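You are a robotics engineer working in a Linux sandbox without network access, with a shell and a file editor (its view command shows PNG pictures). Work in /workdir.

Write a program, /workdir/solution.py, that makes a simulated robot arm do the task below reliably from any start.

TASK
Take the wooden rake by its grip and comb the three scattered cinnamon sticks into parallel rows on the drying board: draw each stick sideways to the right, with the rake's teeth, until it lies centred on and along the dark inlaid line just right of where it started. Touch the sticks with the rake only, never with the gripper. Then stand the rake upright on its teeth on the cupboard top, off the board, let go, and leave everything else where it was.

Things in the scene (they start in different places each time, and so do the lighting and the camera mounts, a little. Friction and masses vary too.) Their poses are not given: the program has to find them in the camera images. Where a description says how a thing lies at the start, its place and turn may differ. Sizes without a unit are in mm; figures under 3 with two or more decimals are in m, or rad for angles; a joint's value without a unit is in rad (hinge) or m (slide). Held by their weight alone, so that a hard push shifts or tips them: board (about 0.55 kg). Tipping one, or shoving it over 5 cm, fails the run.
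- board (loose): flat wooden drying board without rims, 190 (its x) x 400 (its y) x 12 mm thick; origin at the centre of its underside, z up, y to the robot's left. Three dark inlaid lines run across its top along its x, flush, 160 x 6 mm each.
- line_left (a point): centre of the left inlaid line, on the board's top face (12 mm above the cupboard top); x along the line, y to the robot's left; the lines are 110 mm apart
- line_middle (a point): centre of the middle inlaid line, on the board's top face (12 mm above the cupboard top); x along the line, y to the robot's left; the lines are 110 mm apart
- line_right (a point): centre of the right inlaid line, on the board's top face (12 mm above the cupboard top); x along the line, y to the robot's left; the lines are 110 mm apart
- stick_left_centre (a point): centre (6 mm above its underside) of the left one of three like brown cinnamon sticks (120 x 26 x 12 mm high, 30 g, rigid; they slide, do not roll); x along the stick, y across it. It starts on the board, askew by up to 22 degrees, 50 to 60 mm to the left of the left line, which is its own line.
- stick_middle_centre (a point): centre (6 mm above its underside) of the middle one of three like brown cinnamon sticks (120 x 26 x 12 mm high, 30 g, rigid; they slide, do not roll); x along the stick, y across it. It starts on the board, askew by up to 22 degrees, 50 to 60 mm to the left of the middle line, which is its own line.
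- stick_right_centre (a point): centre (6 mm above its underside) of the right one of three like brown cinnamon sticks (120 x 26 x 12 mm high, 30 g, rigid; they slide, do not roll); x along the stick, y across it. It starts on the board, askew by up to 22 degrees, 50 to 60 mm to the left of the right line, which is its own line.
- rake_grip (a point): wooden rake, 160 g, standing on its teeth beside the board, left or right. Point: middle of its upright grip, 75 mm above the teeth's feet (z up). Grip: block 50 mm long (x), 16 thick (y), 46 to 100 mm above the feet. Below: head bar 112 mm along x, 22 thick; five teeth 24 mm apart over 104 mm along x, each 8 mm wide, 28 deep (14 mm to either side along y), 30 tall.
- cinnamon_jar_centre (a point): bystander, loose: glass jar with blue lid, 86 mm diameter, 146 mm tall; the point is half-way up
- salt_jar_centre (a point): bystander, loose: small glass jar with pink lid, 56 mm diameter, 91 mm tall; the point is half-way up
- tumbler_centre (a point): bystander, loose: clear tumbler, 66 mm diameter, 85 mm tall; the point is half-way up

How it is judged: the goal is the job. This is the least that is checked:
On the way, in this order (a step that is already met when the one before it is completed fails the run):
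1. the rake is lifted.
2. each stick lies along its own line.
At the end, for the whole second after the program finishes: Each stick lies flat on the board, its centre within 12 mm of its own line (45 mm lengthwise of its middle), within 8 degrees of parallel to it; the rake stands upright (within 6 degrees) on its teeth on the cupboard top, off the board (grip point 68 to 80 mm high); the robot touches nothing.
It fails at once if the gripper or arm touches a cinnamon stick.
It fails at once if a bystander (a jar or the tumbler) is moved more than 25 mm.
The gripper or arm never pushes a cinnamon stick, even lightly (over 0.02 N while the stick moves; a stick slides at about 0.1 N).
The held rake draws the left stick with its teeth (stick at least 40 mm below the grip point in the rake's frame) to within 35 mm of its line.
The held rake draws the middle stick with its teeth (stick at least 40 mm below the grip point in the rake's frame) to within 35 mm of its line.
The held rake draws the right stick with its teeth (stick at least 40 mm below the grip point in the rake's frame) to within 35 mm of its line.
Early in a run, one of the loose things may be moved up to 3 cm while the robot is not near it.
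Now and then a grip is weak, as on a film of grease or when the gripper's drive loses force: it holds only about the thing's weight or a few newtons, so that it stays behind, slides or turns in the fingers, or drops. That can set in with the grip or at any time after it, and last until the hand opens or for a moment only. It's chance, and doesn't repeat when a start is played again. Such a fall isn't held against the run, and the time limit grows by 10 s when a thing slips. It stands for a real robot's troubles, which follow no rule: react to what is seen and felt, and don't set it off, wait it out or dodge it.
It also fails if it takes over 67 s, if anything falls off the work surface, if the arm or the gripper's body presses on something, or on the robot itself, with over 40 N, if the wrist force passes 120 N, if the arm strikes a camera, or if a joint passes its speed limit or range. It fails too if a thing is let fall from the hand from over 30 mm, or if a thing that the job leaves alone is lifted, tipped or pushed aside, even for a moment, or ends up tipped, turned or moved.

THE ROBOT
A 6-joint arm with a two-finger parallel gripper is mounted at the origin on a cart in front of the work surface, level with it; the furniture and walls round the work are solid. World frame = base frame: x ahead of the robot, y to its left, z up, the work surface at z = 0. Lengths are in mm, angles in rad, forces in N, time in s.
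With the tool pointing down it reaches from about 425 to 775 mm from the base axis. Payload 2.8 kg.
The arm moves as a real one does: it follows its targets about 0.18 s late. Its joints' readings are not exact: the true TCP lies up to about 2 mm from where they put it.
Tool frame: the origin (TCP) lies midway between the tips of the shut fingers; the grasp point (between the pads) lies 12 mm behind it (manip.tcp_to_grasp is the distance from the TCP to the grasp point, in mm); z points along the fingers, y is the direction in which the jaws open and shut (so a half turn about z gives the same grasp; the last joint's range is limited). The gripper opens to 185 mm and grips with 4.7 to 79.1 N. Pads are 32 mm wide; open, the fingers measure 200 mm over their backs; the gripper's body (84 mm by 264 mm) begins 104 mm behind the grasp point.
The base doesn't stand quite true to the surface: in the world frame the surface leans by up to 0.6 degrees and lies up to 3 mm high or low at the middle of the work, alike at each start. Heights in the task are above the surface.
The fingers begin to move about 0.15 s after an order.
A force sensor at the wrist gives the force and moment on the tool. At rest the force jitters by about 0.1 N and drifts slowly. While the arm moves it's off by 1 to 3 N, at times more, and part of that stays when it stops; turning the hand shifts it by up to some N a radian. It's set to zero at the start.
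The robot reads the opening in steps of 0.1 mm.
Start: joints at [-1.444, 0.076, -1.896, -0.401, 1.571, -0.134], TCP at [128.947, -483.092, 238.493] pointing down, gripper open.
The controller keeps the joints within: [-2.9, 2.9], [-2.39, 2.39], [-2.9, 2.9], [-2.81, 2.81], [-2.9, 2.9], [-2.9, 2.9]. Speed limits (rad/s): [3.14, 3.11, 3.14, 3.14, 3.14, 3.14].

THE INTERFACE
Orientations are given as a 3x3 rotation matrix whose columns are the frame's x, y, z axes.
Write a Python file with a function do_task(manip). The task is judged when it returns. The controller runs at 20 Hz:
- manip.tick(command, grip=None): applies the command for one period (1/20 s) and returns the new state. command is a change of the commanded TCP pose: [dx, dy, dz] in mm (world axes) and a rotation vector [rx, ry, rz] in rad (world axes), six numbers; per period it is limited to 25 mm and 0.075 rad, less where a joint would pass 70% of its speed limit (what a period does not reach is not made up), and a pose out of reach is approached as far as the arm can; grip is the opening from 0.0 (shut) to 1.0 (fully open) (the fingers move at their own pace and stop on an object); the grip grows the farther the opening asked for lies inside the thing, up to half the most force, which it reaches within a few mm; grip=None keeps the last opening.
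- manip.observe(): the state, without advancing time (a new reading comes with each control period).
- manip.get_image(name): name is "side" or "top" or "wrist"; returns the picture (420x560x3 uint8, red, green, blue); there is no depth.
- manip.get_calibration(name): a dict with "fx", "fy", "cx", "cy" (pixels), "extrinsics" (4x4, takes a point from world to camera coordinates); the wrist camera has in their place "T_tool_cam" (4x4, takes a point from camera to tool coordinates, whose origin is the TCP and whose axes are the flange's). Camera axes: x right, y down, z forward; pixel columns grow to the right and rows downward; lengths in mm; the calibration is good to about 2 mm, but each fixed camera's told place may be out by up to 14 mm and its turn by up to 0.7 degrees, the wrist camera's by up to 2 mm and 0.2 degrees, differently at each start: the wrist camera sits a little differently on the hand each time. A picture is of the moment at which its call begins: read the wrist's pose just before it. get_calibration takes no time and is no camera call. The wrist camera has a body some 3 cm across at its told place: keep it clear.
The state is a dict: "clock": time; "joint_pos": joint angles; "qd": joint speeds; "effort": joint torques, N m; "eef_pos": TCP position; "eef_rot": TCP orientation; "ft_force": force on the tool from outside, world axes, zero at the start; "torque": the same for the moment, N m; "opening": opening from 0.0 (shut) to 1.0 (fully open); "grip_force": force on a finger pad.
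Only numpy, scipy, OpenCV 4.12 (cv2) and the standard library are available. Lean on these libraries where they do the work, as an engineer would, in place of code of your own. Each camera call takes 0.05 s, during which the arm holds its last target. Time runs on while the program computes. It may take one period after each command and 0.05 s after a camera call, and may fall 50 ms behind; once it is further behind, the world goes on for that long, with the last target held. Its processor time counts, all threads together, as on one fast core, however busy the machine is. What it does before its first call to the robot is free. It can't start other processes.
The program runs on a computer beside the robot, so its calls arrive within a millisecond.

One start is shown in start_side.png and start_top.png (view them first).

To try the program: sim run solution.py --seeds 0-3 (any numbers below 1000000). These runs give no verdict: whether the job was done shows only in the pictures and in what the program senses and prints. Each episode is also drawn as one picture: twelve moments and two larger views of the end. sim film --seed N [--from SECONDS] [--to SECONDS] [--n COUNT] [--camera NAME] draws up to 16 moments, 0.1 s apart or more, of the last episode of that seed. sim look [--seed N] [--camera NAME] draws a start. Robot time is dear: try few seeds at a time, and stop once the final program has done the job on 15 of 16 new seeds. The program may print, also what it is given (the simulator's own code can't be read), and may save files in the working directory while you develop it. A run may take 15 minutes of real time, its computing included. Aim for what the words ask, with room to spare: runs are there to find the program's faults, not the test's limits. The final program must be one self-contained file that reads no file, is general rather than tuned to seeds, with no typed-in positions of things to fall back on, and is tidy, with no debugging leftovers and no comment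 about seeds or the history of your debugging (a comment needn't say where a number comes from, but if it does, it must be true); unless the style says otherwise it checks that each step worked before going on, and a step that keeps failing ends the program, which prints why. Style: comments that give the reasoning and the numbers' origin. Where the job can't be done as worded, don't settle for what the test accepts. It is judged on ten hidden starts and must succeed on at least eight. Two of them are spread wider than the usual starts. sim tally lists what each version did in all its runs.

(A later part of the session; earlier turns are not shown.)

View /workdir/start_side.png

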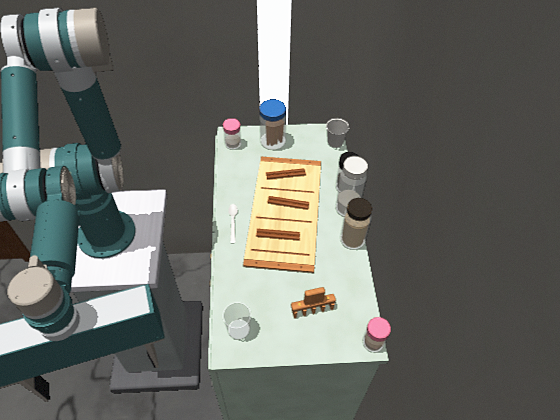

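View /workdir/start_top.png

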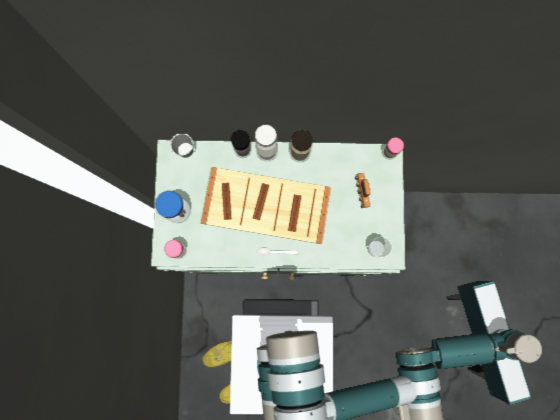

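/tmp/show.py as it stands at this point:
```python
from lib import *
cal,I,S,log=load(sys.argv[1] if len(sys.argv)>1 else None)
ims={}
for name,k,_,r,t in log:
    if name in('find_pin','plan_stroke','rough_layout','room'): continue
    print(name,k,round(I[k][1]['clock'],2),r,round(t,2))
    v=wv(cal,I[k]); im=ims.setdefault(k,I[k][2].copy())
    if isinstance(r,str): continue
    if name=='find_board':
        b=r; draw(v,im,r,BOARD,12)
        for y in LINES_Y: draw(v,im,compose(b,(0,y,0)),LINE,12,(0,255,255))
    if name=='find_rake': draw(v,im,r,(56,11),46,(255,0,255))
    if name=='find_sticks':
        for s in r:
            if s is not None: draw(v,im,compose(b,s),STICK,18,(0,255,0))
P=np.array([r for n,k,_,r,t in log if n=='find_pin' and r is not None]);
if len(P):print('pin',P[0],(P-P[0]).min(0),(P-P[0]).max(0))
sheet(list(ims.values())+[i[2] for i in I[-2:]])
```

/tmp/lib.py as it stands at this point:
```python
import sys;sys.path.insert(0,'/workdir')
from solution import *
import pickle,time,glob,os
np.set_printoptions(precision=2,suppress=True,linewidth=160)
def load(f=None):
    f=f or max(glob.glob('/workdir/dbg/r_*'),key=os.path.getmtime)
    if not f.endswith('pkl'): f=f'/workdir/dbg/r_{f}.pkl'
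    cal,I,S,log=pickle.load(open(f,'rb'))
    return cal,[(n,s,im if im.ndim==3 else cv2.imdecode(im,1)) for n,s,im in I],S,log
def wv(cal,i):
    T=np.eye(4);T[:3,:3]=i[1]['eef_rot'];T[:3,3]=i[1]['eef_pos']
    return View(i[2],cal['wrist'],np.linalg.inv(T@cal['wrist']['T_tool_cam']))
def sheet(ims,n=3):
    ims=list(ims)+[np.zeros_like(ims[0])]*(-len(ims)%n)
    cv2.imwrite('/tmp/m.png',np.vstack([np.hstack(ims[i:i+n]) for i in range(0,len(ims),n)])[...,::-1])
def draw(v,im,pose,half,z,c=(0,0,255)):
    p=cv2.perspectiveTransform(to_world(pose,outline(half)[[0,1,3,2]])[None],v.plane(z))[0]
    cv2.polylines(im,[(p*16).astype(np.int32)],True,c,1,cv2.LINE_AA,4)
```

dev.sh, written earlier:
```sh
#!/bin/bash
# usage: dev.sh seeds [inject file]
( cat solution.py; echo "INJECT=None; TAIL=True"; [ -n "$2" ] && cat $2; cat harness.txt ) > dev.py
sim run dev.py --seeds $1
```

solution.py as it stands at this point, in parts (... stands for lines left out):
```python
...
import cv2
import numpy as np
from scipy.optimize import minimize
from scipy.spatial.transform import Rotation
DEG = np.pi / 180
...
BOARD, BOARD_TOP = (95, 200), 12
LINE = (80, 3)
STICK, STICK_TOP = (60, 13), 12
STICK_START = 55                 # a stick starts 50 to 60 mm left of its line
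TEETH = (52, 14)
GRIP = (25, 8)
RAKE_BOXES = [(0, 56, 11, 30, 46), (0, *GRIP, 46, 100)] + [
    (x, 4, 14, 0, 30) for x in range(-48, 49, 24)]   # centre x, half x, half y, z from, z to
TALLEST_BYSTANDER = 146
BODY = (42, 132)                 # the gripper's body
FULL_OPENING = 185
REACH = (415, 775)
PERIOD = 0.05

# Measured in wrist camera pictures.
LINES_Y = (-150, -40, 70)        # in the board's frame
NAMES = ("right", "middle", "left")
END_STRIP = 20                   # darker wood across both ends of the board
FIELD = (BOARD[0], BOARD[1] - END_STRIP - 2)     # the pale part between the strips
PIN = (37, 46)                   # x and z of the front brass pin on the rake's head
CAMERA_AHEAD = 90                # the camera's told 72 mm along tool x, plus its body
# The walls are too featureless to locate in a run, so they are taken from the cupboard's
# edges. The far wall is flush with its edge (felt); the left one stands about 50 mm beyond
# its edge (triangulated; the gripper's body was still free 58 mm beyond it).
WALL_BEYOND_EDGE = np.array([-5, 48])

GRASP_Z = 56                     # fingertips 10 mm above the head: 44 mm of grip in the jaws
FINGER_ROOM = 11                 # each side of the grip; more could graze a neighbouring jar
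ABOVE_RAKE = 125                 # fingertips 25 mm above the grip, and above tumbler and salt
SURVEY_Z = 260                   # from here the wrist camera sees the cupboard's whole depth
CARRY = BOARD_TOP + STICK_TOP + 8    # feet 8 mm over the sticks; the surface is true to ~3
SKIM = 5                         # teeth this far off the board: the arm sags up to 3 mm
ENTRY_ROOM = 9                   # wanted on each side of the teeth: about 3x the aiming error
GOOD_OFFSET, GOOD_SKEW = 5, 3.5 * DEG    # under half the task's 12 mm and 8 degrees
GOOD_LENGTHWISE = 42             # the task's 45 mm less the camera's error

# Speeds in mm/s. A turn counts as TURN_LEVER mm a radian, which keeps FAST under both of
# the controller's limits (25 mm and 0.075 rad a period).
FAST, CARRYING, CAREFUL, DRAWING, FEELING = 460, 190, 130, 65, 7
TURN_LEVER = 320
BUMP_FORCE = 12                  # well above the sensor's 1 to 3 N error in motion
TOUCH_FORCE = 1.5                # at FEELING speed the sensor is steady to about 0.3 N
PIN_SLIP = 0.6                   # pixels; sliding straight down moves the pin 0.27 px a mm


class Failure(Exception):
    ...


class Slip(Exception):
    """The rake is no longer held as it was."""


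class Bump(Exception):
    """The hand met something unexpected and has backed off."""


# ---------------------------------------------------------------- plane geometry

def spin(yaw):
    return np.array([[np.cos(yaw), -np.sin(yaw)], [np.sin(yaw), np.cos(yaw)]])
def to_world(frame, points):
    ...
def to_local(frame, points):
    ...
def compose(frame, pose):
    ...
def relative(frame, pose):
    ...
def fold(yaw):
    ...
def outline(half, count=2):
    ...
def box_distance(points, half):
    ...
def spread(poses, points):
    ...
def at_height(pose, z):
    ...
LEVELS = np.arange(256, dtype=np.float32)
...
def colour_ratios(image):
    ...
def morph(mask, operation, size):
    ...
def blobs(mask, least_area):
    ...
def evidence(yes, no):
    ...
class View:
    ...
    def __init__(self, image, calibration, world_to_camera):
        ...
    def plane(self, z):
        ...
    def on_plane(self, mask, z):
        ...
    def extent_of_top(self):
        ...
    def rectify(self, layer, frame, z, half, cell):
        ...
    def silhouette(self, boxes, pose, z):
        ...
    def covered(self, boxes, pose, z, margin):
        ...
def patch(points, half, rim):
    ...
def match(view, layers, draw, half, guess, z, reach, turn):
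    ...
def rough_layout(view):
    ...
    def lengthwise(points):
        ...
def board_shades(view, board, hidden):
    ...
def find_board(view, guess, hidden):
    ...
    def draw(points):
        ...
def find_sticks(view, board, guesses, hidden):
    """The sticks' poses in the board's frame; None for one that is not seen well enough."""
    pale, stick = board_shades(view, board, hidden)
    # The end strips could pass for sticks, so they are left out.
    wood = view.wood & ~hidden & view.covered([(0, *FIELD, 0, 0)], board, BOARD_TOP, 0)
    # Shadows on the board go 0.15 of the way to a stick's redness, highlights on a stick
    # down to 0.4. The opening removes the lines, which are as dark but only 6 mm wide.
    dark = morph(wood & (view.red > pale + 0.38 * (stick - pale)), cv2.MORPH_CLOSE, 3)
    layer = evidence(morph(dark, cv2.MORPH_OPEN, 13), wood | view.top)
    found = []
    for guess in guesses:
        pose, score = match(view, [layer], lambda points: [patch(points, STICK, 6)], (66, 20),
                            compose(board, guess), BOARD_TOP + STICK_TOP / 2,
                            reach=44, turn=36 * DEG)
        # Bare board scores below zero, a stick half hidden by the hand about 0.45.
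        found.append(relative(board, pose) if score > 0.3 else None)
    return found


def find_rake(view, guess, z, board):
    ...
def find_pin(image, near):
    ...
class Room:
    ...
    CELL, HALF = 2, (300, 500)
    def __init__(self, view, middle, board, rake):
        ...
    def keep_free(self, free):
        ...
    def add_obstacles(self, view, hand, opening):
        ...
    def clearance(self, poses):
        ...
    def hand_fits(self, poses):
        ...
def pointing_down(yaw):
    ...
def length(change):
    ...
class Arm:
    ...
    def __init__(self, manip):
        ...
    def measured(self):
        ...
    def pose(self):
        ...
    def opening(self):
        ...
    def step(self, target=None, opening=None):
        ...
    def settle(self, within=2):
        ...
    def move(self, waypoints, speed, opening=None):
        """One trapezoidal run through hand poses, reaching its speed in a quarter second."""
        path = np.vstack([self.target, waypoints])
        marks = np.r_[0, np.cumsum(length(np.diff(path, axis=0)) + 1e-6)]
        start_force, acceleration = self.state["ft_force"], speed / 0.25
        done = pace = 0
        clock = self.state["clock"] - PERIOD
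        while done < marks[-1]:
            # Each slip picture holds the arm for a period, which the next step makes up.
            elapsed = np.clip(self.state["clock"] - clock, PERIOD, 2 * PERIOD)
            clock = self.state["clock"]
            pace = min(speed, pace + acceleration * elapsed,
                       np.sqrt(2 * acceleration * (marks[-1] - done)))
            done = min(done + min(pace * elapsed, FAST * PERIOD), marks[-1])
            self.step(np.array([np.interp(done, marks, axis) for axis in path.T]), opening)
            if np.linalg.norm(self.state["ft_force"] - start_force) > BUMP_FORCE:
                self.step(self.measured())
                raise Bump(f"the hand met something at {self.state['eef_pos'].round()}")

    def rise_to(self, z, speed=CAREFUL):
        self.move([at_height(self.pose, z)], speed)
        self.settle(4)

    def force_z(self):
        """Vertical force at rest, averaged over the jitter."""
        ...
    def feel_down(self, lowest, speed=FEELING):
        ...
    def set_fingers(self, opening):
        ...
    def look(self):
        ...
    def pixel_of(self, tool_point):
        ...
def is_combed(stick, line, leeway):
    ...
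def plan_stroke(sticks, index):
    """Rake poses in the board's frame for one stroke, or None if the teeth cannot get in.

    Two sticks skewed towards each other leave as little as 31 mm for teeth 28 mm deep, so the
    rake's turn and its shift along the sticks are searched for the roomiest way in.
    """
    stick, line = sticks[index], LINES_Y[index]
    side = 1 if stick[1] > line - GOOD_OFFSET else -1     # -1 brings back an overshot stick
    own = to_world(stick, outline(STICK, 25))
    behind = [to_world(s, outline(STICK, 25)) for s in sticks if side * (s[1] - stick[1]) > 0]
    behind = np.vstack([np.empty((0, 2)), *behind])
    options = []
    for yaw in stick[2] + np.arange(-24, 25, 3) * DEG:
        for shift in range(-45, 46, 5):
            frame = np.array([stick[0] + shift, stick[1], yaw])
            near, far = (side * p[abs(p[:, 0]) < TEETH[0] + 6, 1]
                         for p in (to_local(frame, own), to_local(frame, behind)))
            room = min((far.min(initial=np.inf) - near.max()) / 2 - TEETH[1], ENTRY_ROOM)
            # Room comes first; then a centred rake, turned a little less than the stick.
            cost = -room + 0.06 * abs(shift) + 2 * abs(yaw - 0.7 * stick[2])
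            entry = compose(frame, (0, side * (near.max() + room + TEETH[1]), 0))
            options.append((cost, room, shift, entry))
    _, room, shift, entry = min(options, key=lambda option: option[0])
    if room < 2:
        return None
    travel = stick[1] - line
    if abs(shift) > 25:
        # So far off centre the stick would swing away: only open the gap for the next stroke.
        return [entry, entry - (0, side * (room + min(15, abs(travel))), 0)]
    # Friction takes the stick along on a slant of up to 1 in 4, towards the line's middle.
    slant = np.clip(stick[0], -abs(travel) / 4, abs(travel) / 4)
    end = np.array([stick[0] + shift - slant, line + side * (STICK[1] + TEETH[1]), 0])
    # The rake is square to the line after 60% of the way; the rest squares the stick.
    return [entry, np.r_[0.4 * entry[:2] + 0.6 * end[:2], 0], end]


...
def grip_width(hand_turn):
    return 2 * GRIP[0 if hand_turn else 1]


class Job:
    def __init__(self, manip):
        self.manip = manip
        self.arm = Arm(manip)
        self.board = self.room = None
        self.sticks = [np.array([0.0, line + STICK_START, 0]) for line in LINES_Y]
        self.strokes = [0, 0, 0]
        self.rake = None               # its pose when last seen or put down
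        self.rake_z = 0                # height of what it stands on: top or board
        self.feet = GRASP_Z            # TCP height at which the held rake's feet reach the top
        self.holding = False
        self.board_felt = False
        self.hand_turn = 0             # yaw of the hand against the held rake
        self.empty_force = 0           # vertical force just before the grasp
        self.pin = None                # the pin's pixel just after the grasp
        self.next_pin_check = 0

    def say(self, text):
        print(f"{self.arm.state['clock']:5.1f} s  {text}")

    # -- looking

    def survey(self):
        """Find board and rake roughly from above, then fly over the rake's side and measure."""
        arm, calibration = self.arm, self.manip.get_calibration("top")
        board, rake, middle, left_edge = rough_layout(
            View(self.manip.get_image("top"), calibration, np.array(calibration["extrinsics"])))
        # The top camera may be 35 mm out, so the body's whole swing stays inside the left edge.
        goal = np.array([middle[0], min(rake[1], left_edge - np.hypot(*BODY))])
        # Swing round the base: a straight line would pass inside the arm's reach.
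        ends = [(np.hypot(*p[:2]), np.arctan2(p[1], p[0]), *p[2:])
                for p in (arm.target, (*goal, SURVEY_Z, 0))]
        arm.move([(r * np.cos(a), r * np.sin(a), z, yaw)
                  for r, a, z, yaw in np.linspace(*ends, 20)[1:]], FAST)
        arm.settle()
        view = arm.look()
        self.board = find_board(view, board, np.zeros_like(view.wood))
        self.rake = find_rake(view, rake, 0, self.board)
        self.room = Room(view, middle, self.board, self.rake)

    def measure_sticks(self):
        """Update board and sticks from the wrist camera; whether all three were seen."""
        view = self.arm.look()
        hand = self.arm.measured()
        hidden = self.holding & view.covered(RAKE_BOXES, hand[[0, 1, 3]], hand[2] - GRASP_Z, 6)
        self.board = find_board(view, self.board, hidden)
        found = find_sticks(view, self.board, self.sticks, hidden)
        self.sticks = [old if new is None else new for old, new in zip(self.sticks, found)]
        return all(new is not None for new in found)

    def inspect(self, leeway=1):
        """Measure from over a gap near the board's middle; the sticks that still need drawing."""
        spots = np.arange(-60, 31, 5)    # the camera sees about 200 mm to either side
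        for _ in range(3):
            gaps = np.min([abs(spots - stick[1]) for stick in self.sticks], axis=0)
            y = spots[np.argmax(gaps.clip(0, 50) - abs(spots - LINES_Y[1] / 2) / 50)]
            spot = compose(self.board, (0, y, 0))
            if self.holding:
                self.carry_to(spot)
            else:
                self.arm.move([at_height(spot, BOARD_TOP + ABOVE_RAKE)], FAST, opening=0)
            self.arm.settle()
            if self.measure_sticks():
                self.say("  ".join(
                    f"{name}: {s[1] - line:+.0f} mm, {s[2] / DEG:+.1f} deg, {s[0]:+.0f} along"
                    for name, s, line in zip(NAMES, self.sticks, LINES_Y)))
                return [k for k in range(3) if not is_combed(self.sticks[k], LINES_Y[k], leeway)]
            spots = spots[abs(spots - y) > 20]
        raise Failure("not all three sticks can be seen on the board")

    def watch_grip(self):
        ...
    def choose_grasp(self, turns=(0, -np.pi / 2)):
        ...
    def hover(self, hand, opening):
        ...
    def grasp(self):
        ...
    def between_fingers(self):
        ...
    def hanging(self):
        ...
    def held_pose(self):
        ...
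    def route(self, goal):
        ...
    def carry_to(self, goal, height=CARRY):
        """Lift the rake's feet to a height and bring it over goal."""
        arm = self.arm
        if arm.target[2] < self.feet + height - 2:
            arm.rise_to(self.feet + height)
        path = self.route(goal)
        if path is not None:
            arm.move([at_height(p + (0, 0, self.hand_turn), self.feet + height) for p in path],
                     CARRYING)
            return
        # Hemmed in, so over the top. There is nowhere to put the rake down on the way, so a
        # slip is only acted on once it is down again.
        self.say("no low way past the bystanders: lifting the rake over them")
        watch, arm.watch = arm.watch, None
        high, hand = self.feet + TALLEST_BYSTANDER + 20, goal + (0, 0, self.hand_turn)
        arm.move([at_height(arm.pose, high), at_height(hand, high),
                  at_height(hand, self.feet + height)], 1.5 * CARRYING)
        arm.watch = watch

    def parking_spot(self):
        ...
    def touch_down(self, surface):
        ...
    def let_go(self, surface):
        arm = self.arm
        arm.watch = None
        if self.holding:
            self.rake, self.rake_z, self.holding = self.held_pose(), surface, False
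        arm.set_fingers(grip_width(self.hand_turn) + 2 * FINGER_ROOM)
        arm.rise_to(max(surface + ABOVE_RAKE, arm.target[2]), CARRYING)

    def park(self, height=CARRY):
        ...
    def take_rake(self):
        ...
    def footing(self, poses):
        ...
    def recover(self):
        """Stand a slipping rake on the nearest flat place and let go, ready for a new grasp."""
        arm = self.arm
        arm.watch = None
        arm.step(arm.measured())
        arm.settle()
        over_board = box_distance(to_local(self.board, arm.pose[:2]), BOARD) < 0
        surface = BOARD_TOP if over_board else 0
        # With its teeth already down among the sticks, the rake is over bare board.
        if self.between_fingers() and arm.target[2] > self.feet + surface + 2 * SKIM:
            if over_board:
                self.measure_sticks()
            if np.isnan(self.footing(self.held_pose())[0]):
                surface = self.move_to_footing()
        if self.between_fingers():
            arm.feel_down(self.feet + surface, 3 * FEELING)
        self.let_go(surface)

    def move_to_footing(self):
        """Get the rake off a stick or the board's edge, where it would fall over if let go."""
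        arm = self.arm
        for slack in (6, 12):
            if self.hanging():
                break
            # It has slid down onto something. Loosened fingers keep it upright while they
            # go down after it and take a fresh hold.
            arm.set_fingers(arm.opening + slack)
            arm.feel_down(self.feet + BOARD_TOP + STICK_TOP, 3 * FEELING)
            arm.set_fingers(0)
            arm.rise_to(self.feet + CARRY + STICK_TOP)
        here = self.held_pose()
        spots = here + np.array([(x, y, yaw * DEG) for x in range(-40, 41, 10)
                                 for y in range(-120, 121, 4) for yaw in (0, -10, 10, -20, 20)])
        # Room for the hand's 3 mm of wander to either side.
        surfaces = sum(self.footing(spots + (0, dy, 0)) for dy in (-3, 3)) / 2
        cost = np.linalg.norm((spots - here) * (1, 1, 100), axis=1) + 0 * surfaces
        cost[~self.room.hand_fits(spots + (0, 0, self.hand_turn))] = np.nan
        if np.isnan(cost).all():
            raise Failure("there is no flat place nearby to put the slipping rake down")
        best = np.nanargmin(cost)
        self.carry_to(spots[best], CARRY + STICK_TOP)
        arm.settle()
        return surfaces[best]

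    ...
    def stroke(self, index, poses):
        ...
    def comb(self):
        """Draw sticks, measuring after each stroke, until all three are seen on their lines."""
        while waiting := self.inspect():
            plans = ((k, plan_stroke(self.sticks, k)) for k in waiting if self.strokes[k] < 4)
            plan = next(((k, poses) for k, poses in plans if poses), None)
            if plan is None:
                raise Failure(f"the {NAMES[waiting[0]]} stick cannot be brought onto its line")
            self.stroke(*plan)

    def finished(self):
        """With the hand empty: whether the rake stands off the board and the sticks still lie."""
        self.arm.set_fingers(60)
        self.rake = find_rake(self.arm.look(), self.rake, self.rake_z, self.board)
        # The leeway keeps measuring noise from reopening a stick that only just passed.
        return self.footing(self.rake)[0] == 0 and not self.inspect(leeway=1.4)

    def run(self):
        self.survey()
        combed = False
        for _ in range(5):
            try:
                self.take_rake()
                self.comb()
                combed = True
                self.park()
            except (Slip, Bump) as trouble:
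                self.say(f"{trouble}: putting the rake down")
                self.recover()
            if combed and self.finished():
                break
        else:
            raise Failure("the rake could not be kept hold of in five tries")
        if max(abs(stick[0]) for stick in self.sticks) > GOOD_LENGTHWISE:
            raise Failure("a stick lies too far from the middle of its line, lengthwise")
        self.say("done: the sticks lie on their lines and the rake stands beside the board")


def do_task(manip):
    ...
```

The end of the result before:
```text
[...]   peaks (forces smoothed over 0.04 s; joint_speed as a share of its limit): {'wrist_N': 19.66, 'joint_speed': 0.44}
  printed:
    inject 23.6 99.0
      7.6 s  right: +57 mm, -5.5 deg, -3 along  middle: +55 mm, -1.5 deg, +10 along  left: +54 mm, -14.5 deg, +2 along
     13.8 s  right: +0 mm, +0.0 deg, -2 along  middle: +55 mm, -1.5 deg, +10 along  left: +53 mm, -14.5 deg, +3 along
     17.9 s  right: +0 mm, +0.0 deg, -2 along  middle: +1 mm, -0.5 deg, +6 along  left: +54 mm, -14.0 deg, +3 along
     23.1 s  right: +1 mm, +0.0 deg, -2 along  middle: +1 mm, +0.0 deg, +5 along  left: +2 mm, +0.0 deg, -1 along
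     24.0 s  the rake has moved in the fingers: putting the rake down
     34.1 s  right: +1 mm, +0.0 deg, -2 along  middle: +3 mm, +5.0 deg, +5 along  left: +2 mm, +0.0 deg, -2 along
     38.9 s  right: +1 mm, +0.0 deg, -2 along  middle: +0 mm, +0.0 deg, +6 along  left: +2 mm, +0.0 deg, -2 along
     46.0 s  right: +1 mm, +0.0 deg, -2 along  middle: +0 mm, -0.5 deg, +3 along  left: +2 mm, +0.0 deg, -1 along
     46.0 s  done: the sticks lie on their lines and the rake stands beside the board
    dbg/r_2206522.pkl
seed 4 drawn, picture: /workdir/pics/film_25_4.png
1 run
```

```bash
cd /tmp; python3 show.py 2199339 | grep -v ^match; python3 tl.py 2199339 .2 6 12
```

View /tmp/m.png

```text
find_board 1 1.7 [509.77 -24.77  -0.17] 0.34
find_rake 1 1.7 [ 462.23 -277.57   -0.08] 0.14
find_rake 2 2.91 [ 462.85 -277.78   -0.09] 0.14
find_board 15 7.01 [510.75 -24.93  -0.17] 0.26
find_sticks 15 7.01 [array([  5.13, -43.57,   0.25]), array([10.  , 15.  , -0.03]), array([  1.7 , 123.55,  -0.24])] 0.08
find_rake 16 12.87 [ 499.9  -116.99   -0.15] 0.18
find_board 27 16.27 [509.77 -24.77  -0.17] 0.27
find_sticks 27 16.27 [array([  6.08, -38.56,   0.01]), array([11.03, 15.97, -0.03]), array([  2.67, 123.31,  -0.25])] 0.08
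find_board 56 21.92 [509.77 -24.77  -0.17] 0.4
find_sticks 56 21.92 [array([  0.31, -64.61,   0.  ]), array([  0.01, -65.  ,  -0.01]), array([  2.91, 124.28,  -0.24])] 0.1
find_board 63 23.32 [509.77 -24.77  -0.17] 0.36
find_sticks 63 23.32 [array([  1.14, -65.64,   0.04]), array([  1.01, -64.96,   0.01]), array([  2.91, 124.28,  -0.25])] 0.12
find_rake 64 25.58 Failure('no upright rake where it should be (overlap 0.58)') 0
pin [291.1 189.1] [-0.48 -6.02] [0.05 0.02]
 6.06 [ 475.7 -208.4   86.2] -0.12  15.9 39.5 [ 1.7  1.4 -2.5]
 6.26 [ 482.8 -171.1   86.3] -0.13  15.9 39.5 [ 0.5  0.8 -1.7]
 6.46 [ 490.  -133.9   86.4] -0.15  16.3  0.3 [ 0.1 -0.2 -1.6]
 6.66 [497.3 -96.7  86.5] -0.16  16.3  0.2 [ 0.7  1.6 -0.1]
 6.86 [497.3 -96.5  86.6] -0.16  16.3  1.3 [0.4 0.6 1.7]
 7.17 [ 496.1 -100.9   86.4] -0.16  16.3  1.2 [1.  0.6 2.5]
 7.37 [ 495.6 -101.    86.1] -0.16  16.3  0.3 [1.3 0.3 0.4]
 7.57 [ 495.6 -101.1   86.1] -0.16  21.9  0.0 [ 0.9 -0.   0.1]
 7.77 [ 495.6 -100.9   85.7] -0.16  22.3  0.0 [ 1.  -0.2  0.1]
 7.97 [ 495.6 -100.9   84.5] -0.16  22.3  0.0 [ 1.   0.4 -0. ]
 8.17 [ 495.4 -100.8   80.4] -0.16  22.3  0.0 [ 0.7 -0.7 -0. ]
 8.37 [ 495.2 -100.7   77.1] -0.16  18.2  0.0 [ 1.1  1.6 -0.1]
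 8.57 [ 495.5 -100.8   77. ] -0.16  15.9 39.4 [0.2 0.2 0.4]
 8.77 [491.6 -99.4  79.7] -0.16  15.9 39.4 [ 0.4  0.6 -3.7]
 8.97 [ 495.7 -100.8   95.8] -0.16  15.9 39.4 [ 2.1  0.1 -0.8]
 9.17 [ 495.1 -100.6   96.9] -0.16  15.9 39.4 [ 0.5 -0.1 -1.4]
 9.37 [ 495.3 -101.4   97.2] -0.16  15.9 39.4 [ 0.9  0.8 -1.6]
 9.57 [ 496.4 -112.9   99.8] -0.16  15.9 39.4 [ 0.6 -1.1 -0.6]
 9.77 [ 495.8 -116.6   98.7] -0.16  15.9 39.4 [ 0.6 -0.2 -1.6]
 9.97 [ 495.6 -116.6   97.8] -0.16  15.9 39.4 [ 0.7 -0.6 -1.4]
10.17 [ 496.3 -116.8   95.4] -0.16  15.9 39.4 [ 0.7 -0.3 -1.3]
10.37 [ 496.9 -117.1   91.8] -0.16  15.9 39.4 [ 0.5 -0.1 -2.2]
10.57 [ 495.9 -116.7   86.8] -0.16  15.9 39.4 [ 0.9 -0.2 -1.8]
10.77 [ 495.7 -116.6   82.5] -0.16  15.9 39.4 [ 0.7 -0.6 -2. ]
10.97 [ 495.6 -116.7   78.2] -0.16  15.9 39.4 [ 1.1 -0.  -1.3]
11.17 [ 497.8 -117.7   76.9] -0.16  15.9 39.5 [-3.   1.8 19.6]
11.37 [ 497.2 -117.4   76.4] -0.16  27.5  0.0 [0.5 0.1 1.1]
11.57 [ 496.  -117.    75.4] -0.16  37.8  0.0 [ 0.5 -0.2 -0.2]
11.77 [ 493.  -115.9   75.4] -0.16  38.0  0.0 [ 1.4 -0.3 -1.2]
11.97 [ 491.6 -115.3   96.9] -0.16  38.0  0.0 [ 1.1 -0.4  1.1]
```

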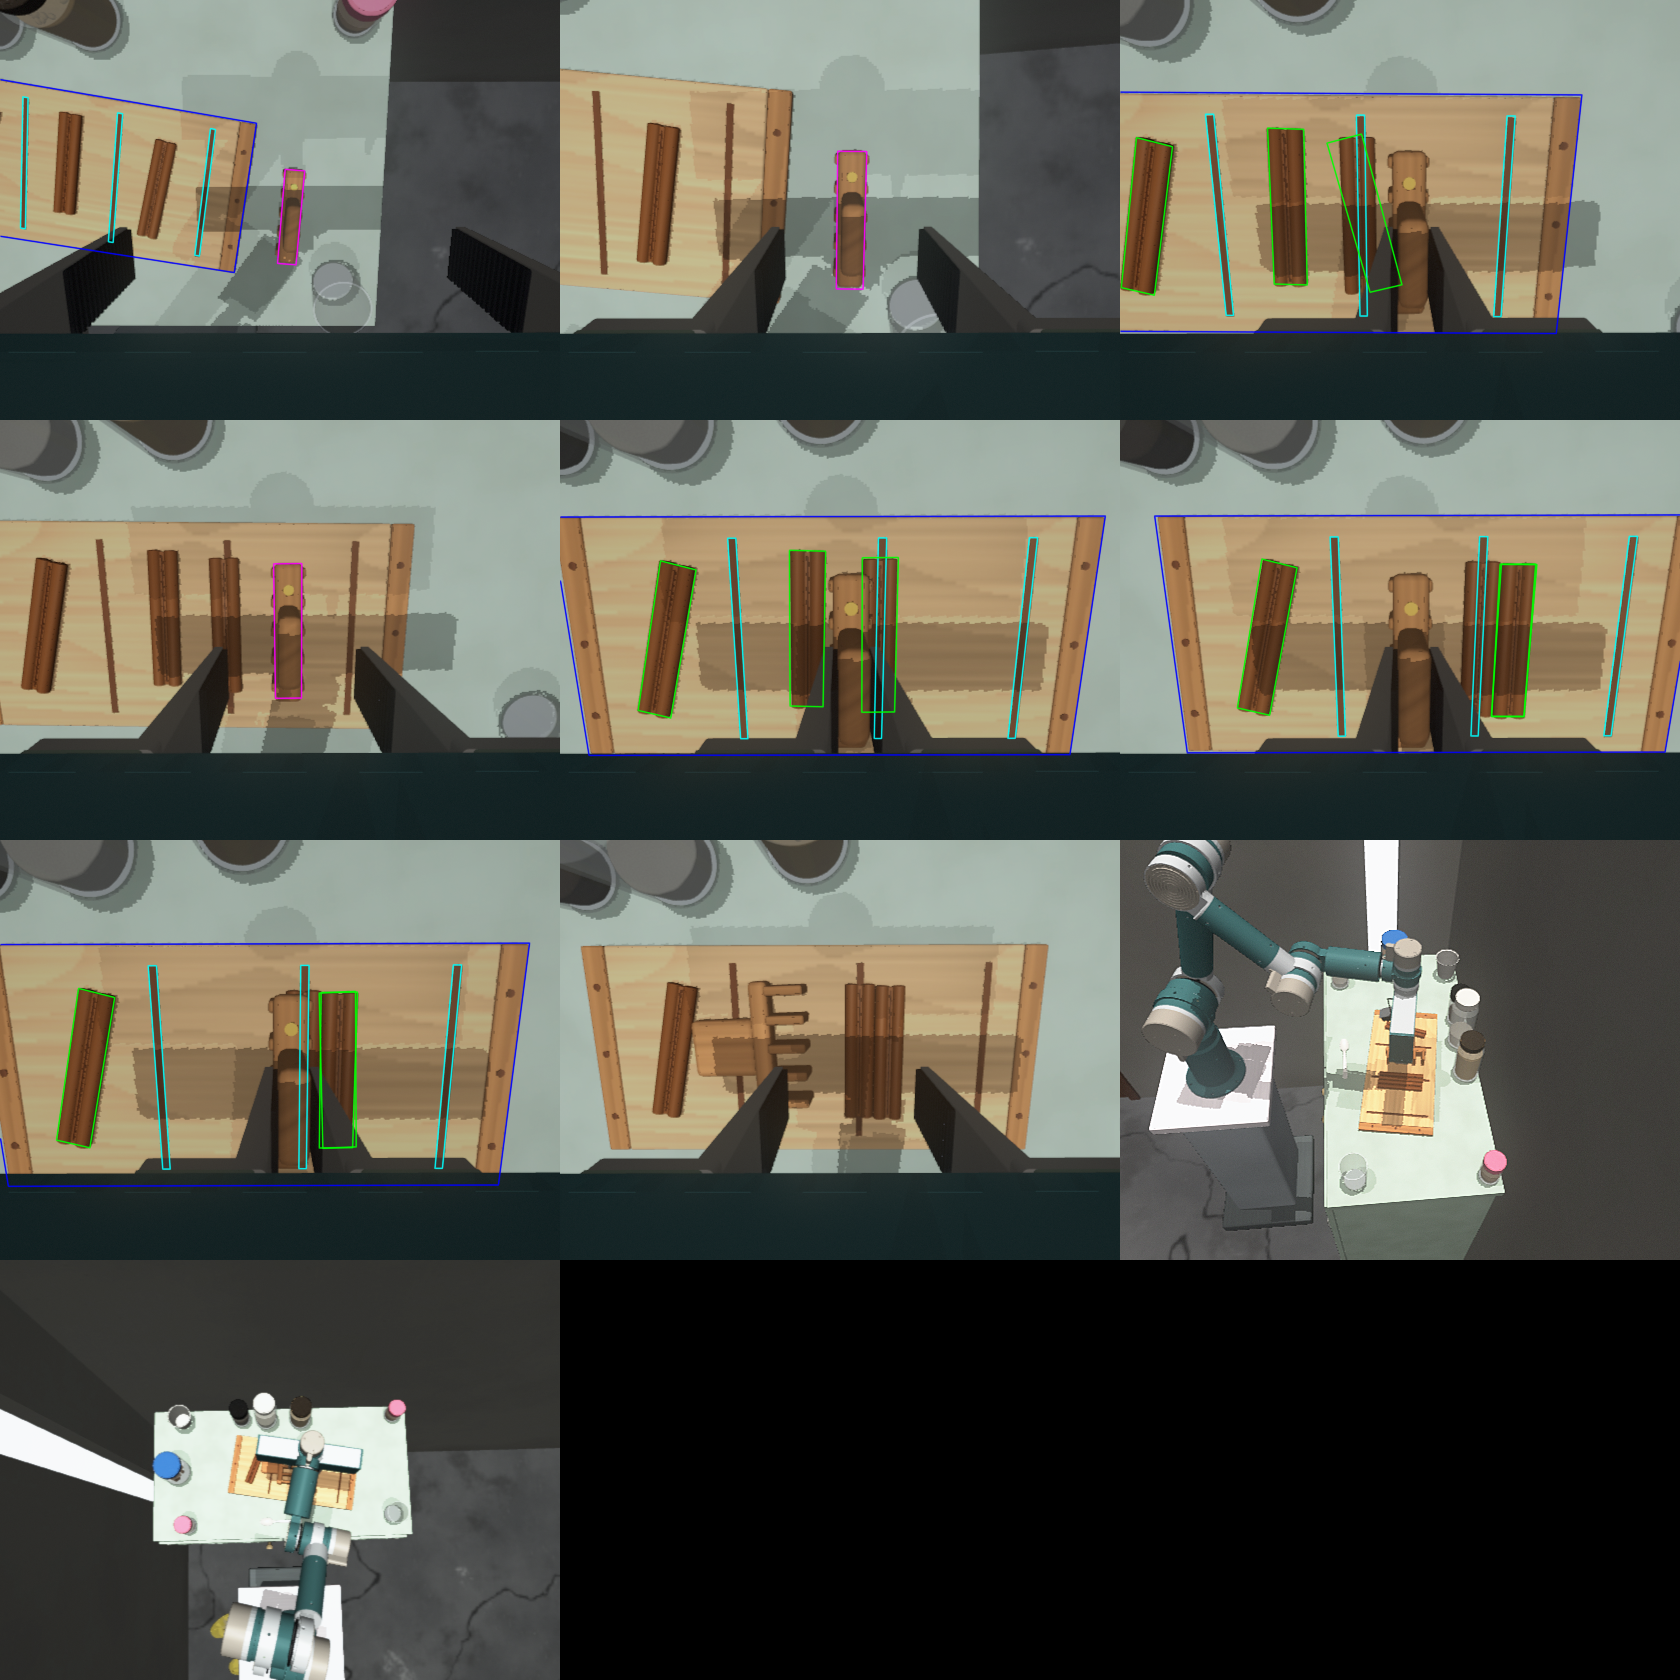

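```bash
cd /workdir; python3 - <<'E'
s=open('solution.py').read()
def rep(a,b):
    global s
    assert s.count(a)==1,a
    s=s.replace(a,b)
rep('''FAST, CARRYING, CAREFUL, DRAWING, FEELING = 460, 190, 130, 65, 7
''','''# It takes about 0.3 s to notice a dropped rake and stop, so at CARRYING it shoves a stick
# under 40 mm, which still leaves a gap for the teeth.
FAST, BRISK, CARRYING, DRAWING, FEELING = 460, 190, 125, 65, 7
''')
rep("def rise_to(self, z, speed=CAREFUL):","def rise_to(self, z, speed=CARRYING):")
rep("arm.target[2]), CARRYING)","arm.target[2]), BRISK)")
rep("1.5 * CARRYING","BRISK")
s=s.replace("CAREFUL","CARRYING").replace("3 * FEELING","2 * FEELING")
rep('''        found.append(relative(board, pose) if score > 0.3 else None)
    return found
''','''        found.append(relative(board, pose) if score > 0.3 else None)
        if score > 0.3:                # so that a close neighbour does not claim it as well
            layer[view.covered([(0, *STICK, 0, STICK_TOP)], pose, BOARD_TOP, 0)] = -1
    return found
''')
rep('''        self.sticks = [old if new is None else new for old, new in zip(self.sticks, found)]
''','''        self.sticks = sorted((old if new is None else new for old, new in zip(self.sticks, found)),
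                             key=lambda stick: stick[1])
''')
rep('''    own = to_world(stick, outline(STICK, 25))
''','''    if any(side * (stick[1] - s[1]) > 0 and side * (line - s[1]) < 65 for s in sticks):
        return None                    # it would shut the gap to the stick beyond its line
    own = to_world(stick, outline(STICK, 25))
''')
rep("    if room < 2:","    if room < 1:")
rep("or None if the teeth cannot get in.","or None if there is no room for it.")
rep('''        while waiting := self.inspect():
''','''        # A further stroke takes about 6 s and parking 8 s, so late in the run a stick is
        # left alone if it is within 9 mm and 6.3 degrees.
        while waiting := self.inspect(1.8 if self.time_left() < 22 else 1):
''')
rep('''        return self.footing(self.rake)[0] == 0 and not self.inspect(leeway=1.4)
''','''        # The look at the sticks takes about 2 s, and is skipped if it might end too late.
        return self.footing(self.rake)[0] == 0 and (
            self.time_left() < 4 or not self.inspect(1.8 if self.time_left() < 22 else 1.4))
''')
rep('''    # -- looking
''','''    def time_left(self):
        return TIME_LIMIT - self.arm.state["clock"]

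    # -- looking
''')
rep("PERIOD = 0.05\n","PERIOD, TIME_LIMIT = 0.05, 67\n")
rep("def inspect(self, leeway=1):","def inspect(self, leeway):")
open('solution.py','w').write(s)
E
for s in 138 103 24 140 25 22; do ./dev.sh $s | cut -c1-170 | grep -v "drawn\|1 run"; done
```

```text
seed 138: ran (46.14 s, 0.64 s of it while the program computed)
  peaks (forces smoothed over 0.04 s; joint_speed as a share of its limit): {'wrist_N': 5.25, 'joint_speed': 0.49}
  printed:
      6.9 s  the rake is too near the wall: moving it out by the ends of its grip
     19.4 s  right: +53 mm, -13.0 deg, -9 along  middle: +57 mm, -11.0 deg, -14 along  left: +57 mm, -14.5 deg, +11 along
     25.9 s  right: +2 mm, +0.0 deg, -8 along  middle: +57 mm, -10.5 deg, -14 along  left: +57 mm, -14.5 deg, +11 along
     30.3 s  right: +2 mm, +0.0 deg, -8 along  middle: +3 mm, +0.0 deg, -4 along  left: +57 mm, -14.5 deg, +11 along
     36.3 s  right: +2 mm, +0.5 deg, -7 along  middle: +3 mm, +0.5 deg, -6 along  left: +3 mm, +0.0 deg, +1 along
     44.6 s  right: +2 mm, +0.5 deg, -7 along  middle: +3 mm, +0.5 deg, -6 along  left: +3 mm, +0.5 deg, +1 along
     44.6 s  done: the sticks lie on their lines and the rake stands beside the board
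    dbg/r_2208653.pkl
seed 103: ran (35.46 s, 0.51 s of it while the program computed)
  peaks (forces smoothed over 0.04 s; joint_speed as a share of its limit): {'wrist_N': 4.84, 'joint_speed': 0.45}
  printed:
      9.2 s  right: +60 mm, -17.0 deg, -2 along  middle: +55 mm, +10.5 deg, +5 along  left: +52 mm, +7.0 deg, +9 along
     16.3 s  right: -2 mm, -0.5 deg, -6 along  middle: +54 mm, +10.5 deg, +5 along  left: +51 mm, +7.0 deg, +10 along
     20.7 s  right: -2 mm, +0.0 deg, -6 along  middle: +1 mm, +0.5 deg, +5 along  left: +52 mm, +7.0 deg, +9 along
     26.1 s  right: -2 mm, +0.0 deg, -6 along  middle: +1 mm, -0.5 deg, +4 along  left: +0 mm, -0.5 deg, +4 along
     34.0 s  right: -1 mm, -0.5 deg, -5 along  middle: +1 mm, -0.5 deg, +4 along  left: -0 mm, -0.5 deg, +6 along
     34.0 s  done: the sticks lie on their lines and the rake stands beside the board
    dbg/r_2210276.pkl
seed 24: ran (3.38 s, 0.18 s of it while the program computed)
  peaks (forces smoothed over 0.04 s; joint_speed as a share of its limit): {'wrist_N': 2.97, 'joint_speed': 0.28}
  printed:
    Stopped: the gripper cannot get at the rake without touching a wall
    dbg/r_2210525.pkl
seed 140: ran (8.39 s, 0.09 s of it while the program computed)
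  peaks (forces smoothed over 0.04 s; joint_speed as a share of its limit): {'wrist_N': 13.51, 'joint_speed': 0.41}
  printed:
      5.0 s  the grip has lost its force: putting the rake down
    Stopped: the hand does not get to [ 509. -344.   55.]
    dbg/r_2210916.pkl
seed 25: ran (36.93 s, 0.38 s of it while the program computed)
  peaks (forces smoothed over 0.04 s; joint_speed as a share of its limit): {'wrist_N': 5.58, 'joint_speed': 0.47}
  printed:
      9.5 s  right: +58 mm, +1.5 deg, -6 along  middle: +54 mm, +18.0 deg, -11 along  left: +54 mm, +12.5 deg, -16 along
     16.9 s  right: +1 mm, +0.0 deg, -3 along  middle: +52 mm, +18.0 deg, -12 along  left: +53 mm, +12.5 deg, -16 along
     21.9 s  right: +0 mm, +0.0 deg, -3 along  middle: +2 mm, +0.0 deg, -2 along  left: +53 mm, +12.5 deg, -16 along
     27.5 s  right: +1 mm, +0.0 deg, -3 along  middle: +3 mm, +0.0 deg, -3 along  left: +4 mm, +0.0 deg, -8 along
     35.4 s  right: +2 mm, +0.0 deg, -2 along  middle: +3 mm, +0.0 deg, -4 along  left: +4 mm, +0.0 deg, -7 along
     35.4 s  done: the sticks lie on their lines and the rake stands beside the board
    dbg/r_2212897.pkl
seed 22: ran (35.39 s, 0.49 s of it while the program computed)
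  peaks (forces smoothed over 0.04 s; joint_speed as a share of its limit): {'wrist_N': 6.01, 'joint_speed': 0.41}
  printed:
      8.1 s  right: +53 mm, +13.0 deg, -3 along  middle: +56 mm, -19.5 deg, -15 along  left: +61 mm, +14.5 deg, -2 along
     15.1 s  right: +0 mm, +0.0 deg, +1 along  middle: +56 mm, -19.5 deg, -15 along  left: +61 mm, +14.5 deg, -2 along
     20.3 s  right: +0 mm, +0.0 deg, +3 along  middle: +1 mm, +0.0 deg, -6 along  left: +61 mm, +14.5 deg, -2 along
     26.3 s  right: -0 mm, +0.0 deg, +2 along  middle: +1 mm, +0.0 deg, -7 along  left: +1 mm, +0.0 deg, +3 along
     33.8 s  right: -0 mm, +0.0 deg, +3 along  middle: +1 mm, +0.0 deg, -9 along  left: +1 mm, +0.0 deg, +3 along
     33.8 s  done: the sticks lie on their lines and the rake stands beside the board
    dbg/r_2214775.pkl
```

```bash
cd /tmp; python3 tl.py 2210916 .1 4 7; python3 show.py 2210525;  cat > t4.py <<'E'
from lib import *
cal,I,S,log=load('2210525'); print(wv(cal,I[1]).extent_of_top())
for f in sorted(glob.glob('/workdir/dbg/r_2*')):
    cal,I,S,log=load(f)
    P=np.array([r for n,k,_,r,t in log if n=='find_pin' and r is not None])
    sc=[l[3][1] for l in log if l[0]=='match']
    print(f[-11:],wv(cal,I[1]).extent_of_top()[1],np.round(min(sc),2), np.linalg.norm(P-P[0],axis=1).max().round(2) if len(P) else '', min([s['grip_force'] for s in S if s['grip_force']>0] or [0]).__round__(1))
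E
python3 t4.py
```

View /tmp/m.png

```text
 4.04 [ 510.2 -344.5   55.1] -0.55  38.0  0.0 [ 0.3 -0.3 -0.4]
 4.14 [ 510.8 -345.    55.3] -0.55  38.0  0.0 [ 0.6 -0.  -0.2]
 4.24 [ 510.9 -345.2   55.4] -0.55  38.0  0.0 [ 0.6  0.  -0. ]
 4.34 [ 510.8 -345.1   55.2] -0.55  38.0  0.0 [ 0.2  0.  -0.1]
 4.44 [ 510.7 -345.    54.9] -0.55  38.0  0.0 [-0.  -0.2  0. ]
 4.54 [ 510.7 -345.    54.8] -0.55  26.3  0.0 [ 0.1 -0.2 -0.1]
 4.64 [ 510.6 -345.    54.7] -0.55  15.9 39.4 [ 0.3 -1.1 -0.8]
 4.79 [ 510.6 -345.    54.7] -0.55  15.9 39.4 [-0.4 -0.6  0.7]
 4.89 [ 510.6 -345.    54.6] -0.55  15.9 29.6 [ 0.2 -0.1  0.6]
 4.99 [ 509.3 -343.9   54.9] -0.55  16.0 14.1 [ 0.1 -0.2 -2.5]
 5.09 [ 508.3 -343.1   60.2] -0.55  15.9 39.6 [ 0.5 -0.   2.4]
 5.19 [ 510.3 -344.9   61.3] -0.55  15.9 39.6 [ 1.6 -0.2  0. ]
 5.29 [ 509.8 -344.9   57.9] -0.55  15.9 39.6 [-0.5 -0.5  0.3]
 5.39 [ 510.3 -345.4   57.3] -0.55  15.9 39.6 [-1.1  2.6 11.7]
 5.49 [ 510.4 -345.5   57.3] -0.55  15.9 39.6 [-2.1  2.  12.9]
 5.59 [ 510.4 -345.5   57.3] -0.55  15.9 39.6 [-1.9  1.7 12. ]
 5.69 [ 510.5 -345.5   57.3] -0.55  15.9 39.6 [-2.4  2.2 12.7]
 5.79 [ 510.5 -345.6   57.3] -0.55  15.9 39.6 [-2.3  2.1 13. ]
 5.89 [ 510.5 -345.6   57.3] -0.55  15.9 39.6 [-2.2  2.2 12.9]
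 5.99 [ 510.5 -345.5   57.3] -0.55  15.9 39.6 [-2.5  2.2 12.8]
 6.09 [ 510.5 -345.6   57.3] -0.55  15.9 39.6 [-2.3  2.2 12.9]
 6.19 [ 510.5 -345.6   57.3] -0.55  15.9 39.6 [-2.3  2.1 12.8]
 6.29 [ 510.5 -345.5   57.3] -0.55  15.9 39.6 [-2.4  2.2 12.8]
 6.39 [ 510.5 -345.6   57.3] -0.55  15.9 39.6 [-2.5  2.2 12.9]
 6.49 [ 510.5 -345.6   57.3] -0.55  15.9 39.6 [-2.3  2.2 12.9]
 6.59 [ 510.5 -345.5   57.3] -0.55  15.9 39.6 [-2.4  2.1 12.8]
 6.69 [ 510.5 -345.5   57.3] -0.55  15.9 39.6 [-2.2  2.3 12.8]
 6.79 [ 510.5 -345.5   57.3] -0.55  15.9 39.6 [-2.3  2.2 12.9]
 6.89 [ 510.5 -345.5   57.3] -0.55  15.9 39.6 [-2.4  2.1 12.8]
 6.99 [ 510.5 -345.6   57.3] -0.55  15.9 39.6 [-2.3  2.1 12.8]
match 1 1.75 (array([528.4 ,  31.23,  -0.  ]), np.float64(0.5845251907625074)) 0.37
find_board 1 1.75 [528.4   31.23  -0.  ] 0.38
match 1 1.75 (array([ 614.9 , -290.53,   -0.18]), np.float64(0.8521768890745953)) 0.03
find_rake 1 1.75 [ 614.01 -289.26   -0.18] 0.17
(array([ 302.5 , -394.36]), array([705.51, 136.9 ]))
2183259.pkl [719.35  72.68] 0.24 0.09 39.5
2184383.pkl [716.2  424.83] 0.51  0
2186260.pkl [719.33 426.02] 0.34 0.47 2.6
2186691.pkl [719.8  425.12] 0.47 0.16 0.9
2186974.pkl [719.35  72.68] 0.47 0.09 39.5
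2188397.pkl [719.82 425.42] 0.33 0.26 39.5
2191540.pkl [706.31 109.22] 0.44 0.14 39.4
2191921.pkl [716.71 424.86] 0.49 0.21 8.5
2193424.pkl [717.55 426.99] 0.49 0.08 0.2
2194987.pkl [721.27  81.32] 0.45 0.11 39.5
2197803.pkl [698.65 426.68] 0.47 0.15 0.1
2199339.pkl [706.31 109.22] 0.33 6.03 0.0
2201022.pkl [706.31 109.22] 0.14 2.56 0.0
2202626.pkl [706.31 109.22] 0.46 1.2 0.1
2204567.pkl [706.31 109.22] 0.14 3.48 0.0
2206522.pkl [706.31 109.22] 0.33 2.32 0.0
2208653.pkl [722.08 429.07] 0.35 0.11 0.0
2210276.pkl [718.65 152.47] 0.5 0.15 0.8
2210525.pkl [705.51 136.9 ] 0.58  0
2210916.pkl [717.99  46.12] 0.48 0.01 14.0
2212897.pkl [710.39  64.42] 0.42 0.11 0.1
2214775.pkl [716.87  85.04] 0.5 0.19 0.4
```

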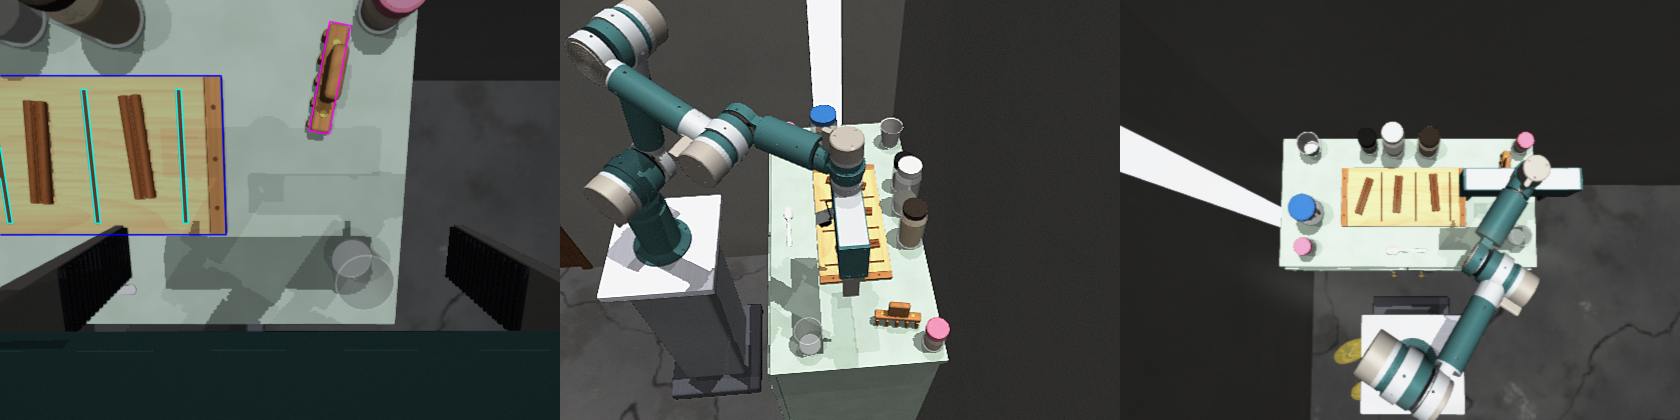

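```bash
cd /workdir; python3 - <<'E'
s=open('solution.py').read()
def rep(a,b):
    global s
    assert s.count(a)==1,a
    s=s.replace(a,b)
rep("SURVEY_Z = 260 ","SURVEY_Z = 290 ")
rep("CAMERA_AHEAD = 90 ","CAMERA_AHEAD = 88 ")
rep("np.array([-5, 48])","np.array([-3, 48])")
rep('''        goal = np.array([middle[0], min(''','''        # The camera is tilted backwards: 25 mm past the middle keeps the far edge in the picture.
        goal = np.array([middle[0] + 25, min(''')
rep('''    def rise_to(''','''    def halt(self):
        """Stop short: take back the lag, but never downwards, which would press on something."""
        here = self.measured()
        self.step(np.r_[here[:2], max(here[2], self.target[2]), here[3]])
        for _ in range(7):
            self.step()

    def rise_to(''')
rep('''                self.step(self.measured())
                raise Bump''','''                self.step(self.measured())       # stop pushing
                raise Bump''')
rep("""        arm.step(arm.measured())
        arm.settle()
""","        arm.halt()\n")
a=s.index("        combed = False\n"); b=s.index("        if max(abs(stick[0])")
s=s[:a]+'''        combed = troubled = False
        for _ in range(9):             # enough for four mishaps and their recoveries
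            try:
                if troubled:
                    self.recover()
                    troubled = False
                else:
                    self.take_rake()
                    self.comb()
                    combed = True
                    self.park()
                if combed and self.finished():
                    break
            except (Slip, Bump) as trouble:
                self.say(f"{trouble}: putting the rake down")
                troubled = True
        else:
            raise Failure("the rake keeps slipping or meeting things")
'''+s[b:]
rep('''"""The hand met something unexpected and has backed off."""''','''"""The hand met something unexpected and has stopped."""''')
open('solution.py','w').write(s)
E
for s in 24 140; do ./dev.sh $s | cut -c1-170 | grep -v "drawn\|1 run"; done
printf '5.0 99\n6.3 99\n' > dbg/queue;  for i in 1 2; do ./dev.sh 4 inj.txt | cut -c1-170| grep -v "drawn\|1 run"; done;  printf '7.2 99\n' > dbg/queue; ./dev.sh 40 inj.txt | cut -c1-170; printf '8.3 0.12\n' > dbg/queue; ./dev.sh 6 inj.txt | cut -c1-170
```

```text
seed 24: ran (34.62 s, 0.67 s of it while the program computed)
  peaks (forces smoothed over 0.04 s; joint_speed as a share of its limit): {'wrist_N': 6.88, 'joint_speed': 0.33}
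  printed:
      8.7 s  right: +51 mm, +4.5 deg, +12 along  middle: +59 mm, -4.0 deg, +6 along  left: +57 mm, -18.0 deg, +2 along
     15.0 s  right: +2 mm, +0.0 deg, +6 along  middle: +59 mm, -3.5 deg, +6 along  left: +57 mm, -18.0 deg, +2 along
     19.5 s  right: +2 mm, +0.0 deg, +6 along  middle: +3 mm, +0.0 deg, +5 along  left: +57 mm, -18.0 deg, +1 along
     25.6 s  right: +2 mm, +0.0 deg, +6 along  middle: +3 mm, +0.0 deg, +3 along  left: +3 mm, +0.0 deg, -3 along
     33.1 s  right: +2 mm, +0.0 deg, +6 along  middle: +3 mm, +0.0 deg, +2 along  left: +2 mm, +0.0 deg, -3 along
     33.1 s  done: the sticks lie on their lines and the rake stands beside the board
    dbg/r_2217010.pkl
seed 140: ran (35.42 s, 0.47 s of it while the program computed)
  peaks (forces smoothed over 0.04 s; joint_speed as a share of its limit): {'wrist_N': 8.1, 'joint_speed': 0.42}
  printed:
      8.4 s  right: +53 mm, -16.5 deg, -14 along  middle: +61 mm, +9.0 deg, -10 along  left: +58 mm, -12.5 deg, +3 along
     15.7 s  right: +0 mm, +0.0 deg, -12 along  middle: +61 mm, +8.5 deg, -10 along  left: +58 mm, -12.5 deg, +3 along
     20.3 s  right: -1 mm, +0.0 deg, -12 along  middle: -0 mm, +0.0 deg, -0 along  left: +58 mm, -12.5 deg, +3 along
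     26.1 s  right: -1 mm, +0.0 deg, -12 along  middle: -0 mm, +0.0 deg, -0 along  left: +2 mm, +0.0 deg, -1 along
     33.9 s  right: +0 mm, +0.0 deg, -12 along  middle: -0 mm, +0.0 deg, -3 along  left: +1 mm, +0.0 deg, -1 along
     33.9 s  done: the sticks lie on their lines and the rake stands beside the board
    dbg/r_2218556.pkl
seed 4: ran (41.03 s, 0.57 s of it while the program computed)
  peaks (forces smoothed over 0.04 s; joint_speed as a share of its limit): {'wrist_N': 6.5, 'joint_speed': 0.48}
  printed:
    inject 5.0 99.0
      5.6 s  the rake has moved in the fingers: putting the rake down
     14.4 s  right: +57 mm, -5.5 deg, -3 along  middle: +55 mm, -1.0 deg, +10 along  left: +54 mm, -14.5 deg, +2 along
     21.1 s  right: +0 mm, +0.0 deg, -2 along  middle: +55 mm, -1.5 deg, +11 along  left: +53 mm, -14.5 deg, +3 along
     25.6 s  right: +0 mm, +0.0 deg, -2 along  middle: -0 mm, +0.5 deg, +5 along  left: +54 mm, -14.0 deg, +3 along
     31.6 s  right: +1 mm, +0.0 deg, -1 along  middle: +1 mm, +0.0 deg, +5 along  left: +1 mm, +0.0 deg, -2 along
     39.5 s  right: +1 mm, +0.0 deg, -2 along  middle: +1 mm, +0.0 deg, +3 along  left: +1 mm, +0.0 deg, -2 along
     39.5 s  done: the sticks lie on their lines and the rake stands beside the board
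    dbg/r_2220266.pkl
seed 4: ran (44.43 s, 0.42 s of it while the program computed)
  peaks (forces smoothed over 0.04 s; joint_speed as a share of its limit): {'wrist_N': 11.73, 'joint_speed': 0.48}
  printed:
    inject 6.3 99.0
      6.8 s  the rake has moved in the fingers: putting the rake down
     18.2 s  right: +57 mm, -5.5 deg, -2 along  middle: +56 mm, -1.0 deg, +11 along  left: +53 mm, -14.5 deg, +3 along
     24.9 s  right: +0 mm, +0.0 deg, -2 along  middle: +56 mm, -1.0 deg, +11 along  left: +53 mm, -14.5 deg, +3 along
     29.3 s  right: +0 mm, +0.0 deg, -2 along  middle: +1 mm, +0.0 deg, +6 along  left: +54 mm, -14.0 deg, +3 along
     35.2 s  right: +1 mm, +0.0 deg, -2 along  middle: +2 mm, +0.0 deg, +4 along  left: +2 mm, +0.0 deg, -2 along
     43.0 s  right: +1 mm, +0.0 deg, -2 along  middle: +2 mm, +0.0 deg, +3 along  left: +2 mm, +0.0 deg, -1 along
     43.0 s  done: the sticks lie on their lines and the rake stands beside the board
    dbg/r_2222223.pkl
seed 40: ran (46.63 s, 0.43 s of it while the program computed)
  peaks (forces smoothed over 0.04 s; joint_speed as a share of its limit): {'wrist_N': 5.43, 'joint_speed': 0.54}
  printed:
    inject 7.2 99.0
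      7.1 s  the rake is too near the wall: moving it out by the ends of its grip
     11.1 s  the rake's feet do not meet the surface: putting the rake down
     20.7 s  right: +50 mm, -8.0 deg, +3 along  middle: +58 mm, -17.0 deg, +2 along  left: +59 mm, -7.0 deg, +6 along
     26.6 s  right: +1 mm, +0.0 deg, -2 along  middle: +58 mm, -17.0 deg, +2 along  left: +58 mm, -7.5 deg, +6 along
     31.6 s  right: +1 mm, +0.0 deg, -2 along  middle: +2 mm, +0.0 deg, -0 along  left: +59 mm, -7.0 deg, +5 along
     37.2 s  right: +2 mm, +0.0 deg, -2 along  middle: +3 mm, +0.0 deg, -1 along  left: +3 mm, +0.0 deg, +2 along
     45.1 s  right: +2 mm, +0.0 deg, -2 along  middle: +3 mm, +0.0 deg, -2 along  left: +3 mm, +0.0 deg, +2 along
     45.1 s  done: the sticks lie on their lines and the rake stands beside the board
    dbg/r_2225238.pkl
seed 40 drawn, picture: /workdir/pics/film_36_40.png
1 run
seed 6: ran (42.7 s, 0.65 s of it while the program computed)
  peaks (forces smoothed over 0.04 s; joint_speed as a share of its limit): {'wrist_N': 12.64, 'joint_speed': 0.37}
  printed:
    inject 8.3 0.12
      9.6 s  right: +60 mm, +12.5 deg, -15 along  middle: +53 mm, +15.0 deg, +5 along  left: +59 mm, -7.5 deg, +14 along
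     14.4 s  the rake has moved in the fingers: putting the rake down
     21.0 s  right: -4 mm, +0.0 deg, -6 along  middle: +52 mm, +15.0 deg, +4 along  left: +58 mm, -7.5 deg, +14 along
     27.7 s  right: -4 mm, +0.0 deg, -6 along  middle: +0 mm, +0.5 deg, +6 along  left: +57 mm, -7.5 deg, +13 along
     33.4 s  right: -4 mm, +0.0 deg, -6 along  middle: -0 mm, +0.5 deg, +5 along  left: +1 mm, +0.0 deg, +4 along
     41.2 s  right: -3 mm, +0.0 deg, -5 along  middle: +1 mm, +0.0 deg, +4 along  left: +2 mm, +0.0 deg, +5 along
     41.2 s  done: the sticks lie on their lines and the rake stands beside the board
    dbg/r_2226925.pkl
seed 6 drawn, picture: /workdir/pics/film_37_6.png
1 run
```

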